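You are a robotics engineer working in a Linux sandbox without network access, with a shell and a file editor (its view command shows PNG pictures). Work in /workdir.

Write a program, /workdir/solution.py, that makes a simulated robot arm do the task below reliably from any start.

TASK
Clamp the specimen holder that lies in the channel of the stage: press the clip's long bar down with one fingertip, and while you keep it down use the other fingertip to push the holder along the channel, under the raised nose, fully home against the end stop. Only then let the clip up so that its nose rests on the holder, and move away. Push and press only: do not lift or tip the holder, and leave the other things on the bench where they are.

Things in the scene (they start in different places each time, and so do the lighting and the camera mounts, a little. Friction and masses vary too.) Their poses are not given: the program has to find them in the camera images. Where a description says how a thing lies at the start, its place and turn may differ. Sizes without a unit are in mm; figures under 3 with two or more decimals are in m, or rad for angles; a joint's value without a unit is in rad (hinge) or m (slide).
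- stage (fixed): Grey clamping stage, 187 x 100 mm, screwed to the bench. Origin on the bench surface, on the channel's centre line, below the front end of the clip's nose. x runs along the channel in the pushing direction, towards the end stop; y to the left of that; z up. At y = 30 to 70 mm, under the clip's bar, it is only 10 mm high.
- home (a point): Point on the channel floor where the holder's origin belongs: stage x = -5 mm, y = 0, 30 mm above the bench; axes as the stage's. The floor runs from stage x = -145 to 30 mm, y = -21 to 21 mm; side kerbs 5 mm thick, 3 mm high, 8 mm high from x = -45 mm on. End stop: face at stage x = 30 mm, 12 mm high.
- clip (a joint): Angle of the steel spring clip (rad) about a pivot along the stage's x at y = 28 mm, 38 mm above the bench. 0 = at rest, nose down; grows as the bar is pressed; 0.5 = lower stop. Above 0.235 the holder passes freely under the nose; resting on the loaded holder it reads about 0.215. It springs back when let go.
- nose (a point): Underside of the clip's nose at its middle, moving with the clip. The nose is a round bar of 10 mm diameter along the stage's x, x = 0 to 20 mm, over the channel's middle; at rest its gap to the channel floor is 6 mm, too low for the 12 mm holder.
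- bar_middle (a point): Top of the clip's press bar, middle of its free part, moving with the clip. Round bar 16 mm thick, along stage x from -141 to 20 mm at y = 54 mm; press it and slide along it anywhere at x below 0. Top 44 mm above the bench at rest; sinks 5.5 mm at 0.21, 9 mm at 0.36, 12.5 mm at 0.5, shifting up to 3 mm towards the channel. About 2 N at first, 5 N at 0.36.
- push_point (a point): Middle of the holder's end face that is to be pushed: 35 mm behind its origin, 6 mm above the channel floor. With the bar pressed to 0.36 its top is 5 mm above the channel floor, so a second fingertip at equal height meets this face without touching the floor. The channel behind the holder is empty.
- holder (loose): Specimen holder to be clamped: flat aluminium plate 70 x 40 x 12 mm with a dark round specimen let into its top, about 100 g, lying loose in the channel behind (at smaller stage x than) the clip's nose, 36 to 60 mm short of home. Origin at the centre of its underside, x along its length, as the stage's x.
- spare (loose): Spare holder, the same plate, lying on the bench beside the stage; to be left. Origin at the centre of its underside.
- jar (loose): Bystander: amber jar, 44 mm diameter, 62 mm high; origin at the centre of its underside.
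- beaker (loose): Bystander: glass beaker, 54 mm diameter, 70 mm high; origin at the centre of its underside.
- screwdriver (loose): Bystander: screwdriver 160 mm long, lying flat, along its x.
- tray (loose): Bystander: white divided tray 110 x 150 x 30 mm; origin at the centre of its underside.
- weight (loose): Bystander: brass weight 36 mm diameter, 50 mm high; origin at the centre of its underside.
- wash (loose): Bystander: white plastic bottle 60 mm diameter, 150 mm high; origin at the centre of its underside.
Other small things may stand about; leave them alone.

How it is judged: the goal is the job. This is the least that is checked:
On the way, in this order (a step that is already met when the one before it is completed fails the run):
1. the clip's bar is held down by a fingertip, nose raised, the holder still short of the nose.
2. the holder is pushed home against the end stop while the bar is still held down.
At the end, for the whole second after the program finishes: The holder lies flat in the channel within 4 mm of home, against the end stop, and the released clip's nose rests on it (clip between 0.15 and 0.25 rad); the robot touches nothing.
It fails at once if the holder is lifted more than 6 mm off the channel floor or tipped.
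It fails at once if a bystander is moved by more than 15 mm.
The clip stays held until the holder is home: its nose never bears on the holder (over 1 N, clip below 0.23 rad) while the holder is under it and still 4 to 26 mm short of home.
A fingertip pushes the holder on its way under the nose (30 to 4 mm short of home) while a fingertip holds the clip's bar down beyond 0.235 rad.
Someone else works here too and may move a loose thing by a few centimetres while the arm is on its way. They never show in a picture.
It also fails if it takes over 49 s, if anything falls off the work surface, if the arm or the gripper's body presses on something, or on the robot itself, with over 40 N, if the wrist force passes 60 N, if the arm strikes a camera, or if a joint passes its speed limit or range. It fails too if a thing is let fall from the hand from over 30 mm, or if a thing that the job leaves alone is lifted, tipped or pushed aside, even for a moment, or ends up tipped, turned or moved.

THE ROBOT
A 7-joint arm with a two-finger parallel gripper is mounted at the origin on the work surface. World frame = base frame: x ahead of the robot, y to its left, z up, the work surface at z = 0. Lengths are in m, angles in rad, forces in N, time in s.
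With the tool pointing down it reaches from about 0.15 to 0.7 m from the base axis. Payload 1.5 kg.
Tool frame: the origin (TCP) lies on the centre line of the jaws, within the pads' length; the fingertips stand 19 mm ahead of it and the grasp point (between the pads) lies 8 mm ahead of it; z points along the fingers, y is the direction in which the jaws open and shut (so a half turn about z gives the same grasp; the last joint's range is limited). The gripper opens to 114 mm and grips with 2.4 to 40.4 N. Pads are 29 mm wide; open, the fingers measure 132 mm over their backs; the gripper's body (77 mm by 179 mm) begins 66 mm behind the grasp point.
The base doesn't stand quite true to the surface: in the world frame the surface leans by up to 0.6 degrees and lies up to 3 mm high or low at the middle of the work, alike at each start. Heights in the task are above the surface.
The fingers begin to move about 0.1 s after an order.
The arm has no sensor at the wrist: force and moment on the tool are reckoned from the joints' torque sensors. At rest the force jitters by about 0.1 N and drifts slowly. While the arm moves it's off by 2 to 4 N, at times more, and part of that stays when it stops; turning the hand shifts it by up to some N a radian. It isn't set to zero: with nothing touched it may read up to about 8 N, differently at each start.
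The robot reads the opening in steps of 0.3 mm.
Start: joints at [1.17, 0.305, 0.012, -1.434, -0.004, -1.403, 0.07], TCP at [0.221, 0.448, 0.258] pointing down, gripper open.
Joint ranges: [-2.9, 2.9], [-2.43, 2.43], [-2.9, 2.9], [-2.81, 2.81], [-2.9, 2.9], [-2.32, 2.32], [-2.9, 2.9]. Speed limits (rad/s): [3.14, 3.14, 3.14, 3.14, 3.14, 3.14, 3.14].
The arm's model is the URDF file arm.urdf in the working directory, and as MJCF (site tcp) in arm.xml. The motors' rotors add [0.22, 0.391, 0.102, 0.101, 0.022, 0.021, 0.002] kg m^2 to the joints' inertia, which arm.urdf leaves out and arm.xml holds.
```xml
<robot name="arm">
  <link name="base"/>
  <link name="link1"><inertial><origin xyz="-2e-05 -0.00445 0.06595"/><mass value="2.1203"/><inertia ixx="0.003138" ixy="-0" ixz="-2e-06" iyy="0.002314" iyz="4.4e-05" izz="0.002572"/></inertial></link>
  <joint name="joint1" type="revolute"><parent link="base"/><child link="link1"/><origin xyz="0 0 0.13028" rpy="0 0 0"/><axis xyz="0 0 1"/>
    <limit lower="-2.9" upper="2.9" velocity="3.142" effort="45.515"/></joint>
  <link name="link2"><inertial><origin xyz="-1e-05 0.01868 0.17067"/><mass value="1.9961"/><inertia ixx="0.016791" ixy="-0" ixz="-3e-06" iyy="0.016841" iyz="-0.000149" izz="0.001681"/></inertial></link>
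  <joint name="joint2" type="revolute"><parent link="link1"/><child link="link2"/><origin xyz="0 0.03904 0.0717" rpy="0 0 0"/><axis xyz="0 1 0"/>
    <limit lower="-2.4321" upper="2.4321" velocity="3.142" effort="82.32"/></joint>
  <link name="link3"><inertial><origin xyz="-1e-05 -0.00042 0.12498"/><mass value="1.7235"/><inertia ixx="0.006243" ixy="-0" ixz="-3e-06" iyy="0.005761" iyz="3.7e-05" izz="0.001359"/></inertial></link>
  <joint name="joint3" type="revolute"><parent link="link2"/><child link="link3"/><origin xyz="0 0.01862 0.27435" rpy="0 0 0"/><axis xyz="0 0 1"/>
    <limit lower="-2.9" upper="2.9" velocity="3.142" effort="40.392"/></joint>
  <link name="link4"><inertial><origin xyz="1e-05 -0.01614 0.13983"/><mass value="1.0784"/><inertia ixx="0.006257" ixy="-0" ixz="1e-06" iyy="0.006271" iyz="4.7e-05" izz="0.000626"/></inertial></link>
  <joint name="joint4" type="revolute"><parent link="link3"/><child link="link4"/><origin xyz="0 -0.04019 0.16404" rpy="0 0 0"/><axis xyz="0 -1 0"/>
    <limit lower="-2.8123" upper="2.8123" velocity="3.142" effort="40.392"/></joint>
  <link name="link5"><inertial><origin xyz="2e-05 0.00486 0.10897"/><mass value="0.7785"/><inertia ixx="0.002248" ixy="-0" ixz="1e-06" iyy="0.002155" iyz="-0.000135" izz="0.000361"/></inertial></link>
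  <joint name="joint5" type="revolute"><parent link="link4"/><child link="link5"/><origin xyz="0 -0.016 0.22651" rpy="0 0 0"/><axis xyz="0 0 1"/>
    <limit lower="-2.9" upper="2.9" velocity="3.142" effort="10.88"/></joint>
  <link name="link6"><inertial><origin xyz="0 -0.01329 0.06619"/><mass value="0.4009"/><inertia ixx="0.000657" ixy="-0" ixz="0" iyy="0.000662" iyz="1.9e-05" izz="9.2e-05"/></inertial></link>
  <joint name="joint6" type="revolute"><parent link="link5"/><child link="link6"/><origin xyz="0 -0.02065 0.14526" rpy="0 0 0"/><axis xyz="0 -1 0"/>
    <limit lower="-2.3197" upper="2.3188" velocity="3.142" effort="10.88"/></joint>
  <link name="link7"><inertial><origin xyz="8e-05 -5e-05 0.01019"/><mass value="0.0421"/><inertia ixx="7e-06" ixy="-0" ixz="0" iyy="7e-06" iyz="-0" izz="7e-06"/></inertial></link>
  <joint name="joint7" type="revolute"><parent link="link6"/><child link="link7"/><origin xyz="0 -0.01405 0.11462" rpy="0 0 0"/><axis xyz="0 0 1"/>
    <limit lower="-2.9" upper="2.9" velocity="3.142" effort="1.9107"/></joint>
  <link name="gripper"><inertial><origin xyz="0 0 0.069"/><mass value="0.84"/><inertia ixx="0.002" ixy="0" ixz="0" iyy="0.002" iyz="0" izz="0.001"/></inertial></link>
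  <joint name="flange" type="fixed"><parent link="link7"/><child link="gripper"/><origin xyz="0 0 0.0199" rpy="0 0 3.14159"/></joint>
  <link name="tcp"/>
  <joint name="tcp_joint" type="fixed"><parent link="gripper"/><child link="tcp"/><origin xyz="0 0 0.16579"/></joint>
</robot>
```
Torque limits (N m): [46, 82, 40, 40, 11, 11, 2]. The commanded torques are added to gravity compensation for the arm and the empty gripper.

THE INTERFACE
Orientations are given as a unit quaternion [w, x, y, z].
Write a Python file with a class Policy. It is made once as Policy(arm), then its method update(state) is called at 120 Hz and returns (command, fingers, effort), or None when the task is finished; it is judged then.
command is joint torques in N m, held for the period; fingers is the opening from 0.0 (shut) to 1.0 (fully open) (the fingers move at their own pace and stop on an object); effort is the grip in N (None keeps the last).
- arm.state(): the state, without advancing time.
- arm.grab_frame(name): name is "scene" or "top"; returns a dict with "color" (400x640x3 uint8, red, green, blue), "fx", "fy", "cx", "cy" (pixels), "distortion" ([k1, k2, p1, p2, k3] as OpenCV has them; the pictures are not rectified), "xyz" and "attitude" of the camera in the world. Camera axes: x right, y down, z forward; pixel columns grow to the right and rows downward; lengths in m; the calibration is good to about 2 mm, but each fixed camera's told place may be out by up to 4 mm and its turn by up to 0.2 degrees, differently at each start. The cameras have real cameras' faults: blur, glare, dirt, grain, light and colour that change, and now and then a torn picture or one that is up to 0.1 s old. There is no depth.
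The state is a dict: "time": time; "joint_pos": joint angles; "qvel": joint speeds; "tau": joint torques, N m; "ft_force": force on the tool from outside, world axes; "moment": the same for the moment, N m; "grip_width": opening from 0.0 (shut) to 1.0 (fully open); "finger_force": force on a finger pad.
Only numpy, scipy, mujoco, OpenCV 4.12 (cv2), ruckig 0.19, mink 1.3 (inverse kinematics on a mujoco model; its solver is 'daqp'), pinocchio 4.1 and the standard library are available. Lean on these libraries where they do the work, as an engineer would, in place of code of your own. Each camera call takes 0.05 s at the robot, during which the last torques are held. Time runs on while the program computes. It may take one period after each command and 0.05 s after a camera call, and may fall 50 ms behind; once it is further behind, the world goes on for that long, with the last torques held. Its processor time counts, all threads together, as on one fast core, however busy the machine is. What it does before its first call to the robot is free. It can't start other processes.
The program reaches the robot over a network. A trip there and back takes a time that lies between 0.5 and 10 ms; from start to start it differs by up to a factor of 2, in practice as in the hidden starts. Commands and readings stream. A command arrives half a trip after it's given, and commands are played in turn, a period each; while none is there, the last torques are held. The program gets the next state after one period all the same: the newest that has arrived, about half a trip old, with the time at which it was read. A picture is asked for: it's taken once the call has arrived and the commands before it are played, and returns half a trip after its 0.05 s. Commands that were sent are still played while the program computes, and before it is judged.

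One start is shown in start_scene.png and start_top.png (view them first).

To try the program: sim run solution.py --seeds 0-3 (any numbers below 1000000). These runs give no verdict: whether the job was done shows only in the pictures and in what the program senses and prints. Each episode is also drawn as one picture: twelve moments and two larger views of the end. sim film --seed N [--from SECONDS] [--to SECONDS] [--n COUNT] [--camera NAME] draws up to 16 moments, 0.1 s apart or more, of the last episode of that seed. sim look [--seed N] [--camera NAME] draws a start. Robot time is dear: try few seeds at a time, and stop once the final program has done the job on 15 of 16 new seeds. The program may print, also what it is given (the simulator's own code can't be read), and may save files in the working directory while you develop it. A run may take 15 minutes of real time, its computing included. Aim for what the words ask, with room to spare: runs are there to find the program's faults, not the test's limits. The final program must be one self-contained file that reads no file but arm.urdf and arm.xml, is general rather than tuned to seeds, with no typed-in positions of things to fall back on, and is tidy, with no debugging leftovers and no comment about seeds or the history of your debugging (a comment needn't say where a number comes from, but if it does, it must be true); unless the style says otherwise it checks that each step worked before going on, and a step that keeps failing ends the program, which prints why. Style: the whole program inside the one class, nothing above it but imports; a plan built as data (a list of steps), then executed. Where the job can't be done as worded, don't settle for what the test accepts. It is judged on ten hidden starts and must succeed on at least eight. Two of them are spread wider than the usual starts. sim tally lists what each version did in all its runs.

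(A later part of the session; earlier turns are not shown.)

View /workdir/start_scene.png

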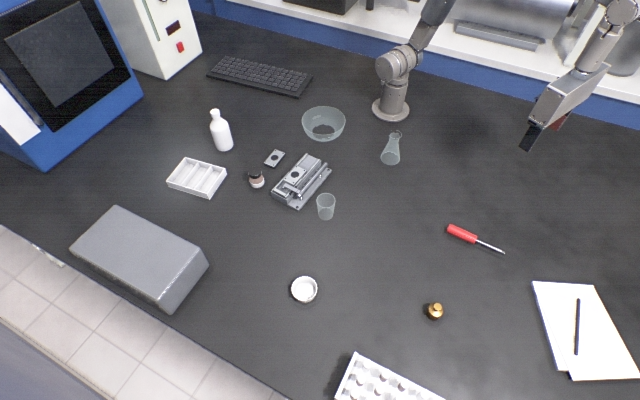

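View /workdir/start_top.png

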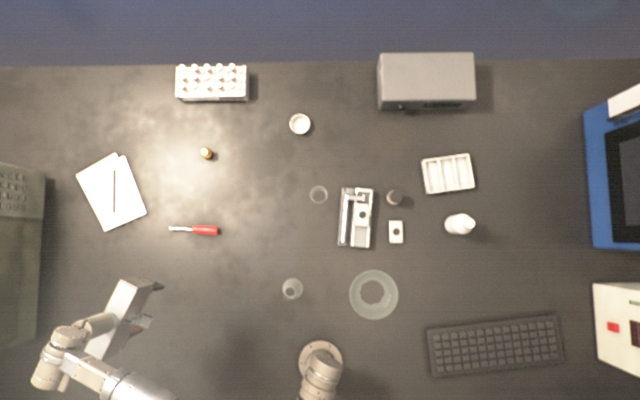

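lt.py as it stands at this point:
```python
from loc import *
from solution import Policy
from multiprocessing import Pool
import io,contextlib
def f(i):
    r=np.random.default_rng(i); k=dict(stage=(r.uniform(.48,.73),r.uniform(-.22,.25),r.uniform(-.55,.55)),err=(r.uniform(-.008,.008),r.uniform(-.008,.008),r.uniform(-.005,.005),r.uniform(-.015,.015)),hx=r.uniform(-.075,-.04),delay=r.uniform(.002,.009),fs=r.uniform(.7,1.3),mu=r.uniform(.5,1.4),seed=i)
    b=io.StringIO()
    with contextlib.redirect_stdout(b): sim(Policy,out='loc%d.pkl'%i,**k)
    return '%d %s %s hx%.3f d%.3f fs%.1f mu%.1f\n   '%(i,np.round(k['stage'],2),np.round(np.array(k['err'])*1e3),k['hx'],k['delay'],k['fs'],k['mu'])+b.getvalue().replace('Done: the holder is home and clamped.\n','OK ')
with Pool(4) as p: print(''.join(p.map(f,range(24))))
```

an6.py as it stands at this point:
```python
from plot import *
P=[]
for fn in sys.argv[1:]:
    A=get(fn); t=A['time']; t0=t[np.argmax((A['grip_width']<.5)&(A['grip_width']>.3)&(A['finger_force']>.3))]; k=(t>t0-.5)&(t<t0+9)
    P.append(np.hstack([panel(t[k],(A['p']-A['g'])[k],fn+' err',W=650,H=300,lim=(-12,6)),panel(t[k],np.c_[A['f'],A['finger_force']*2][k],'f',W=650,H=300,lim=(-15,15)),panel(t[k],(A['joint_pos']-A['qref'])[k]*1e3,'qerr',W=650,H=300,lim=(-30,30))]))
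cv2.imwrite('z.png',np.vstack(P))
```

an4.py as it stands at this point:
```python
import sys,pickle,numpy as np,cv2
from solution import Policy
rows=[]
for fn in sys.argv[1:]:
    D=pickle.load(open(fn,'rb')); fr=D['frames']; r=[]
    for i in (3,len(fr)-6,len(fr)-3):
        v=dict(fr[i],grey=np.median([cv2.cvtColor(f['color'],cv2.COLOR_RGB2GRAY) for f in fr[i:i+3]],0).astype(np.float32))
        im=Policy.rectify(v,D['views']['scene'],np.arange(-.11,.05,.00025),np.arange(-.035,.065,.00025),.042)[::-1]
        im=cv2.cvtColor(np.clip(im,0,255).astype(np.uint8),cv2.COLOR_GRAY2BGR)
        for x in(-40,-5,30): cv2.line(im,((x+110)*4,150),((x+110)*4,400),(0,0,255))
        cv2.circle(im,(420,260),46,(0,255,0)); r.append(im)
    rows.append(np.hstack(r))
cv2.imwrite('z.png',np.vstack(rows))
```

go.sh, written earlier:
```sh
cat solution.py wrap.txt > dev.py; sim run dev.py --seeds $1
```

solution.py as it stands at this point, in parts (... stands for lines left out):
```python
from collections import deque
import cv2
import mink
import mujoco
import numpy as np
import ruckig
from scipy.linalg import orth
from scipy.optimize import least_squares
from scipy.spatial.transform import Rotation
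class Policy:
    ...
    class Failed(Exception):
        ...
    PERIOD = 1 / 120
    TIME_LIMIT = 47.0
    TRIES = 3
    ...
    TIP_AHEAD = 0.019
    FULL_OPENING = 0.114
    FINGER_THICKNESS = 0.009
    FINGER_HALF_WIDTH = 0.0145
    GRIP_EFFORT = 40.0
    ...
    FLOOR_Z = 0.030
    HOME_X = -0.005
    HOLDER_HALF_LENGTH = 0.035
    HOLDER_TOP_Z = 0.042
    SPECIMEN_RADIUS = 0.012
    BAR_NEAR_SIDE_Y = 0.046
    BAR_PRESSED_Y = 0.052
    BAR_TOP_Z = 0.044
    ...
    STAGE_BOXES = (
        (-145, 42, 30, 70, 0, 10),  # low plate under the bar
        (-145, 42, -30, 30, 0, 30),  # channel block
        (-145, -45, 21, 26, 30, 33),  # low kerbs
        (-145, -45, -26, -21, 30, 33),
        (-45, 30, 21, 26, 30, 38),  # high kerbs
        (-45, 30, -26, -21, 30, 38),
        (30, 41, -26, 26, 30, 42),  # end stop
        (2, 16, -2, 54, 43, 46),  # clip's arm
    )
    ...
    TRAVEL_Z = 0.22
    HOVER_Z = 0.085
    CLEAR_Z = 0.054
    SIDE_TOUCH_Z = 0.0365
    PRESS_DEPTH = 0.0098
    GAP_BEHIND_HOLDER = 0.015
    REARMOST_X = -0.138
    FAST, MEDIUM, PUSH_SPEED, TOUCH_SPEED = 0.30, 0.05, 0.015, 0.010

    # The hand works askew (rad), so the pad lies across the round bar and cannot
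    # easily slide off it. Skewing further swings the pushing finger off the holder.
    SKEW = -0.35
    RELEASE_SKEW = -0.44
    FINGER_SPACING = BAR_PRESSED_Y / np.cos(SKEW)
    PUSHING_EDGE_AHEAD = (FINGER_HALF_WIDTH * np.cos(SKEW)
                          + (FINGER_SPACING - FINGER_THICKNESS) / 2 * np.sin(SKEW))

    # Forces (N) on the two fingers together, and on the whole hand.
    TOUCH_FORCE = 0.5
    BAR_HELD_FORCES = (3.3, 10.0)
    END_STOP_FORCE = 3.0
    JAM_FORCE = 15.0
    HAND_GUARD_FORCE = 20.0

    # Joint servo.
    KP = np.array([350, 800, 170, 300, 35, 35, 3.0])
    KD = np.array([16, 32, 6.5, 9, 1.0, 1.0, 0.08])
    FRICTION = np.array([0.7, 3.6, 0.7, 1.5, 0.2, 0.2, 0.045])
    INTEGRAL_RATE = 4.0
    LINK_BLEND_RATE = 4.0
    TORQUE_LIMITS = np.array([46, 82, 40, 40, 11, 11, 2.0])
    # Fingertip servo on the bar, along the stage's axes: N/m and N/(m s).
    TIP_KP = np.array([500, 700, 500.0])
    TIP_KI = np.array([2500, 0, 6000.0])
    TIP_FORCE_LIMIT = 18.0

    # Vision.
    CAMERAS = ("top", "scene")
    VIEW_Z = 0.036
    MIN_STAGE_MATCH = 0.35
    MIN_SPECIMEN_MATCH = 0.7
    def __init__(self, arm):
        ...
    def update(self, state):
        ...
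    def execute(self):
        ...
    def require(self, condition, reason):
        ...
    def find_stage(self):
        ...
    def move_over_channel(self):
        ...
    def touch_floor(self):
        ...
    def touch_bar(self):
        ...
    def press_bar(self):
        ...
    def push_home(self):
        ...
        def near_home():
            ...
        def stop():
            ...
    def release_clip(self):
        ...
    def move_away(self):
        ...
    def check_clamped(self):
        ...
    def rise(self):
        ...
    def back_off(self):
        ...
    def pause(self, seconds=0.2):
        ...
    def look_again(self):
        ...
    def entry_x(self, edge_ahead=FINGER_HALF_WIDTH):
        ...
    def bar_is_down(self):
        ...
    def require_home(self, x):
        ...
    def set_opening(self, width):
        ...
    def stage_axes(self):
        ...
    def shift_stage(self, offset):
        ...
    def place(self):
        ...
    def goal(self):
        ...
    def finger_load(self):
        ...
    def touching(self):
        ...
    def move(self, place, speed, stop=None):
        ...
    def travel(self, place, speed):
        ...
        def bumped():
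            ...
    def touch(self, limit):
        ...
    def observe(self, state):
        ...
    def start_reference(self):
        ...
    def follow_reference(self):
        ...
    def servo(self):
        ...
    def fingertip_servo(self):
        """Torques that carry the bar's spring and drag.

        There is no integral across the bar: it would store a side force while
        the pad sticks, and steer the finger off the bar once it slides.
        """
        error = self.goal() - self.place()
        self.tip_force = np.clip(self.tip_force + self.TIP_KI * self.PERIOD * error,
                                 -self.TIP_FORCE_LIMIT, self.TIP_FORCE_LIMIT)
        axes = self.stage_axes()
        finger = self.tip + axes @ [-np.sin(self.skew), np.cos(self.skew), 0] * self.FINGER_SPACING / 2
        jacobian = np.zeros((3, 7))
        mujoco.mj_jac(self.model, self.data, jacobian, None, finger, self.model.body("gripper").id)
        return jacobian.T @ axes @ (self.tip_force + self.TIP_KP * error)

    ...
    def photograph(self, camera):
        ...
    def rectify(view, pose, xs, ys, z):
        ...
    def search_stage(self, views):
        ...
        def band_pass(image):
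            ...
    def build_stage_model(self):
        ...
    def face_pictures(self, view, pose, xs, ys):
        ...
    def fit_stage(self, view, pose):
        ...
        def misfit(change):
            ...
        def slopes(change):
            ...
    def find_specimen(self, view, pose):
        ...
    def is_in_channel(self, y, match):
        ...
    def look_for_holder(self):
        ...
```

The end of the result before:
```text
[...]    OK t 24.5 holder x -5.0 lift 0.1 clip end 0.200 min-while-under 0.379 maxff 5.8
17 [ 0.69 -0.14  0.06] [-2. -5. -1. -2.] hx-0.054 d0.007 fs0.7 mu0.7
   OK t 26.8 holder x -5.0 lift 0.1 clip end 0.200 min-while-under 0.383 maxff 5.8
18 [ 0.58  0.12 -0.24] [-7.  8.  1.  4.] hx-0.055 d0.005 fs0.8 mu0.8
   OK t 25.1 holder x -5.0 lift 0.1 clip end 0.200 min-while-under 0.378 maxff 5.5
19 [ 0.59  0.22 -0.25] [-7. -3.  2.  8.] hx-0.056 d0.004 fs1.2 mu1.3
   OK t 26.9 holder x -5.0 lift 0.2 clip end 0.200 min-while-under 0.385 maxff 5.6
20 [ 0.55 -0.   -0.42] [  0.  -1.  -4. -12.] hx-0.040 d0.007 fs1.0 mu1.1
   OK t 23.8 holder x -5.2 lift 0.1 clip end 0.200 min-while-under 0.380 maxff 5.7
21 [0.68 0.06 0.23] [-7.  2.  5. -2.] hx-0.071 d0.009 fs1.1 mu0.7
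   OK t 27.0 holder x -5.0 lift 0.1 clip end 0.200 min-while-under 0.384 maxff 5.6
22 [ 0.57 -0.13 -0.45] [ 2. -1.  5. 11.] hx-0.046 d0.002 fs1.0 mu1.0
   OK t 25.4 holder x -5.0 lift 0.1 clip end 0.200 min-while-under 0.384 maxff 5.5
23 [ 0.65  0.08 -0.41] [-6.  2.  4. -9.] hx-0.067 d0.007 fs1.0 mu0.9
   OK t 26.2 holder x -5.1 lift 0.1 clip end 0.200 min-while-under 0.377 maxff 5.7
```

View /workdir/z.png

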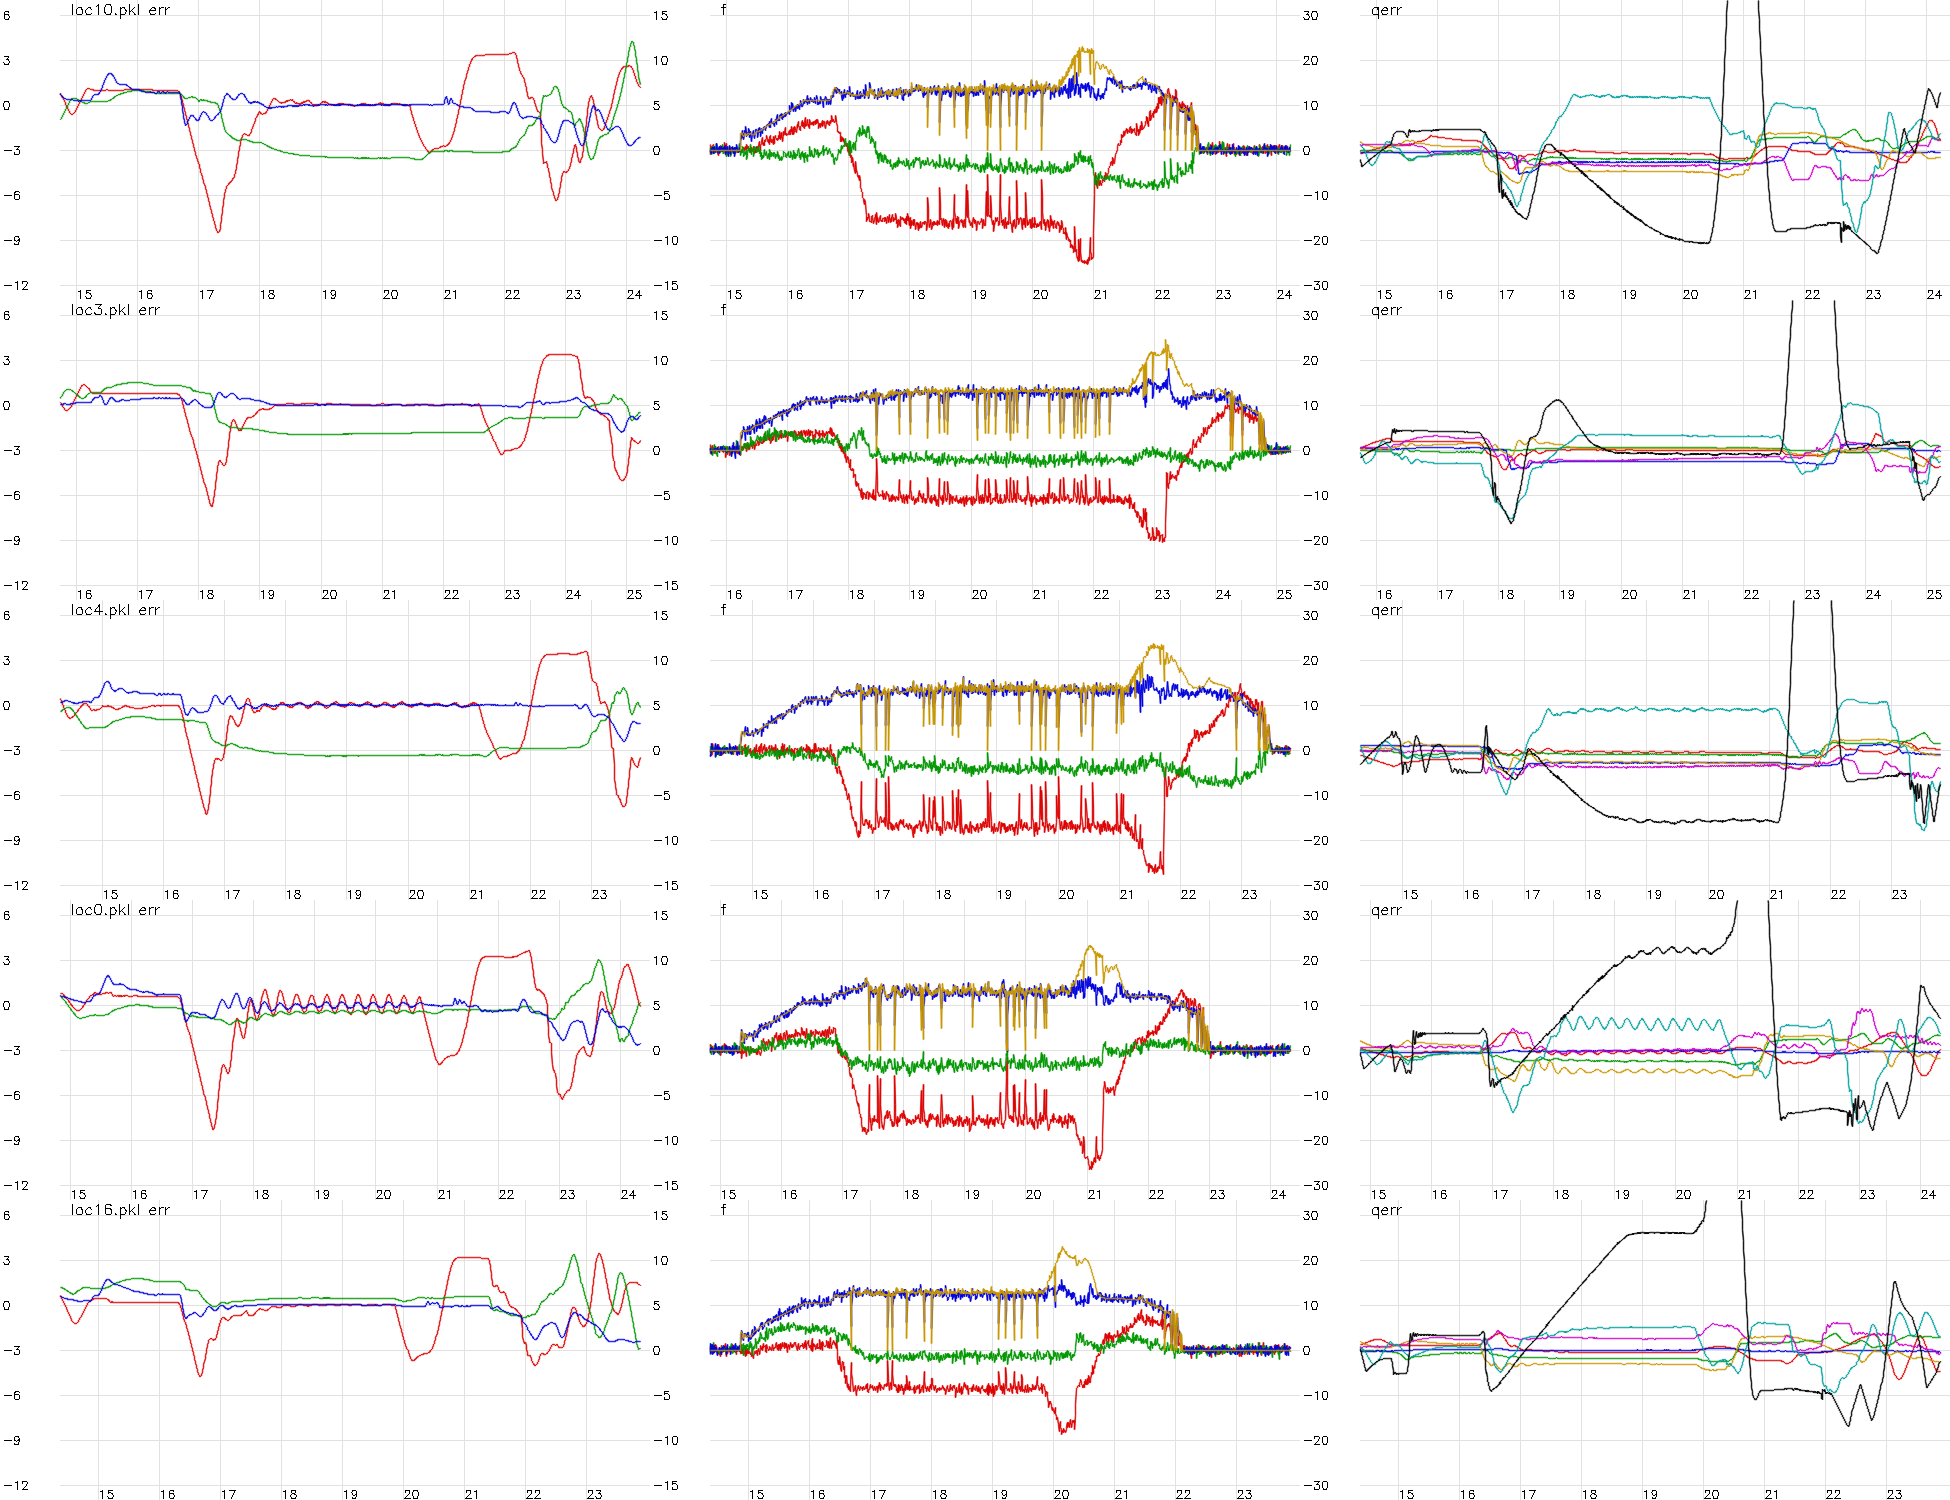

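```bash
cd /workdir; python - <<'E'
s=open('solution.py').read()
def rep(a,b):
    global s
    assert a in s,a
    s=s.replace(a,b)
rep("35, 35, 3.0]","35, 35, 6.0]"); rep("[500, 700, 500.0]","[300, 700, 500.0]"); rep("[2500, 0, 6000.0]","[2000, 0, 6000.0]"); rep("RELEASE_SKEW = -0.44","RELEASE_SKEW = -0.47")
rep("""        axes = self.stage_axes()
        finger = self.tip + axes @ [-np.sin(self.skew), np.cos(self.skew), 0] * self.FINGER_SPACING / 2
""","")
rep("None, finger,","None, self.tip,"); rep("jacobian.T @ axes @","jacobian.T @ self.stage_axes() @")
open('solution.py','w').write(s)
E
OMP_NUM_THREADS=1 python lt.py | grep -v '^[0-9]'; sh go.sh 2-4 | tee out.txt; python an6.py $(grep -o 'data/run.*pkl' out.txt); cp z.png z2.png;  python an4.py $(grep -o 'data/run.*pkl' out.txt)
```

View /workdir/z2.png

View /workdir/z.png

```text
   OK t 25.5 holder x -5.0 lift 0.2 clip end 0.200 min-while-under 0.380 maxff 5.8
   OK t 25.5 holder x -5.0 lift 0.0 clip end 0.200 min-while-under 0.387 maxff 5.8
   OK t 27.5 holder x -5.4 lift 0.0 clip end 0.200 min-while-under 0.391 maxff 5.7
   OK t 27.3 holder x -5.1 lift 0.1 clip end 0.200 min-while-under 0.385 maxff 5.5
   OK t 26.2 holder x -5.0 lift 0.0 clip end 0.200 min-while-under 0.391 maxff 5.8
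   OK t 27.3 holder x -5.3 lift 0.2 clip end 0.200 min-while-under 0.385 maxff 5.7
   OK t 26.1 holder x -5.0 lift 0.1 clip end 0.200 min-while-under 0.380 maxff 5.7
   OK t 25.6 holder x -5.1 lift 0.1 clip end 0.200 min-while-under 0.380 maxff 5.8
   OK t 25.3 holder x -5.1 lift 0.1 clip end 0.200 min-while-under 0.380 maxff 5.6
   OK t 25.1 holder x -5.3 lift 0.0 clip end 0.200 min-while-under 0.387 maxff 5.5
   OK t 25.5 holder x -5.2 lift 0.0 clip end 0.200 min-while-under 0.394 maxff 6.1
   OK t 28.2 holder x -5.2 lift 0.1 clip end 0.200 min-while-under 0.382 maxff 5.7
   OK t 27.0 holder x -5.1 lift 0.0 clip end 0.200 min-while-under 0.379 maxff 5.5
   OK t 27.8 holder x -5.0 lift 0.1 clip end 0.200 min-while-under 0.382 maxff 5.7
   OK t 25.0 holder x -5.2 lift 0.0 clip end 0.200 min-while-under 0.389 maxff 5.7
   OK t 26.3 holder x -5.0 lift 0.2 clip end 0.200 min-while-under 0.381 maxff 5.7
   OK t 24.5 holder x -5.1 lift 0.1 clip end 0.200 min-while-under 0.378 maxff 5.7
   OK t 26.6 holder x -5.0 lift 0.1 clip end 0.200 min-while-under 0.384 maxff 5.6
   OK t 25.2 holder x -5.0 lift 0.1 clip end 0.200 min-while-under 0.383 maxff 5.6
   OK t 26.9 holder x -5.0 lift 0.1 clip end 0.200 min-while-under 0.385 maxff 5.6
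   OK t 23.8 holder x -5.3 lift 0.0 clip end 0.200 min-while-under 0.383 maxff 5.7
   OK t 27.1 holder x -5.1 lift 0.1 clip end 0.200 min-while-under 0.380 maxff 5.6
   OK t 25.5 holder x -5.0 lift 0.0 clip end 0.200 min-while-under 0.382 maxff 5.7
   OK t 26.3 holder x -5.1 lift 0.1 clip end 0.200 min-while-under 0.379 maxff 5.9

seed 2: ran (28.19 s, 0.09 s of it while the program computed)
  peaks (forces smoothed over 0.04 s; joint_speed as a share of its limit): {'wrist_N': 12.67, 'joint_speed': 0.25}
  printed:
        2.0 find the stage [637.3  34.9   0. ] [-517.9  281.3  234.4]
        5.3 move over the channel [637.3  34.9   0. ] [-113.1    1.3   85.2]
          holder -52 first -51 load 0.0 sag 0.0
        9.2 touch the channel floor [637.3  34.9  -2.2] [-116.3    0.    30. ]
       13.3 touch the side of the bar [635.9  30.3  -2.2] [-117.3   25.2   53.7]
          holder -52 first -52 load 0.0 sag 0.0
       17.8 press the bar [635.9  30.3  -2. ] [-107.3   26.1   34.9]
          holder -6 first -52 load 10.7 sag 0.0
       22.4 push the holder home [635.9  30.3  -2. ] [-47.1  27.2  34.2]
       25.0 let the clip up [635.9  30.3  -2. ] [-53.4  24.8  53.7]
       26.5 move away [635.9  30.3  -2. ] [-95.8  25.1 219.9]
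          holder -6 first -52 load 0.0 sag 4.9
       26.8 check that the holder is clamped [635.9  30.3  -2. ] [-95.7  24.9 220. ]
    Done: the holder is home and clamped.
    data/run_1799221890650133812.pkl
seed 3: ran (30.02 s, 0.07 s of it while the program computed)
  peaks (forces smoothed over 0.04 s; joint_speed as a share of its limit): {'wrist_N': 11.91, 'joint_speed': 0.27}
  printed:
        2.0 find the stage [ 651.9 -140.6    0. ] [-401.   612.4  234.3]
        5.8 move over the channel [ 651.9 -140.6    0. ] [-124.7   -0.3   85.2]
          holder -63 first -63 load 0.0 sag 0.0
        9.8 touch the channel floor [ 651.9 -140.6   -2.2] [-127.2    0.2   30. ]
       14.2 touch the side of the bar [ 651.9 -141.4   -2.2] [-128.1   26.9   53.6]
          holder -63 first -63 load 0.0 sag 0.0
       18.7 press the bar [ 651.9 -141.4   -2.2] [-118.5   26.4   34.9]
          holder -6 first -63 load 10.1 sag 0.0
       24.2 push the holder home [ 651.9 -141.4   -2.2] [-46.3  25.8  34.3]
       26.9 let the clip up [ 651.9 -141.4   -2.2] [-52.5  25.7  53.8]
       28.3 move away [ 651.9 -141.4   -2.2] [-95.4  25.5 220. ]
          holder -6 first -63 load 0.0 sag 4.9
       28.6 check that the holder is clamped [ 651.9 -141.4   -2.2] [-95.3  25.5 220. ]
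    Done: the holder is home and clamped.
    data/run_1799221892203400893.pkl
seed 4: ran (28.93 s, 0.1 s of it while the program computed)
  peaks (forces smoothed over 0.04 s; joint_speed as a share of its limit): {'wrist_N': 11.72, 'joint_speed': 0.26}
  printed:
        2.0 find the stage [657.  -64.9   0. ] [-570.9  361.5  234.3]
        5.4 move over the channel [657.  -64.9   0. ] [-111.2    1.6   85.1]
          holder -50 first -49 load 0.0 sag 0.0
        9.3 touch the channel floor [657.  -64.9  -2. ] [-114.4    0.4   30. ]
       13.8 touch the side of the bar [657.1 -64.7  -2. ] [-115.2   24.9   53.7]
          holder -50 first -50 load 0.0 sag 0.0
       18.4 press the bar [657.1 -64.7  -1.8] [-105.5   26.6   34.9]
          holder -5 first -50 load 9.6 sag 0.0
       23.1 push the holder home [657.1 -64.7  -1.8] [-42.3  27.5  34.2]
       25.7 let the clip up [657.1 -64.7  -1.8] [-48.8  25.9  53.8]
       27.2 move away [657.1 -64.7  -1.8] [-91.   25.5 219.8]
          holder -5 first -50 load 0.0 sag 5.0
       27.5 check that the holder is clamped [657.1 -64.7  -1.8] [-91.   25.5 219.9]
    Done: the holder is home and clamped.
    data/run_1799221891218388939.pkl
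seed 2 drawn, picture: /workdir/pics/film_21_2.png
seed 3 drawn, picture: /workdir/pics/film_21_3.png
seed 4 drawn, picture: /workdir/pics/film_21_4.png
3 run
```

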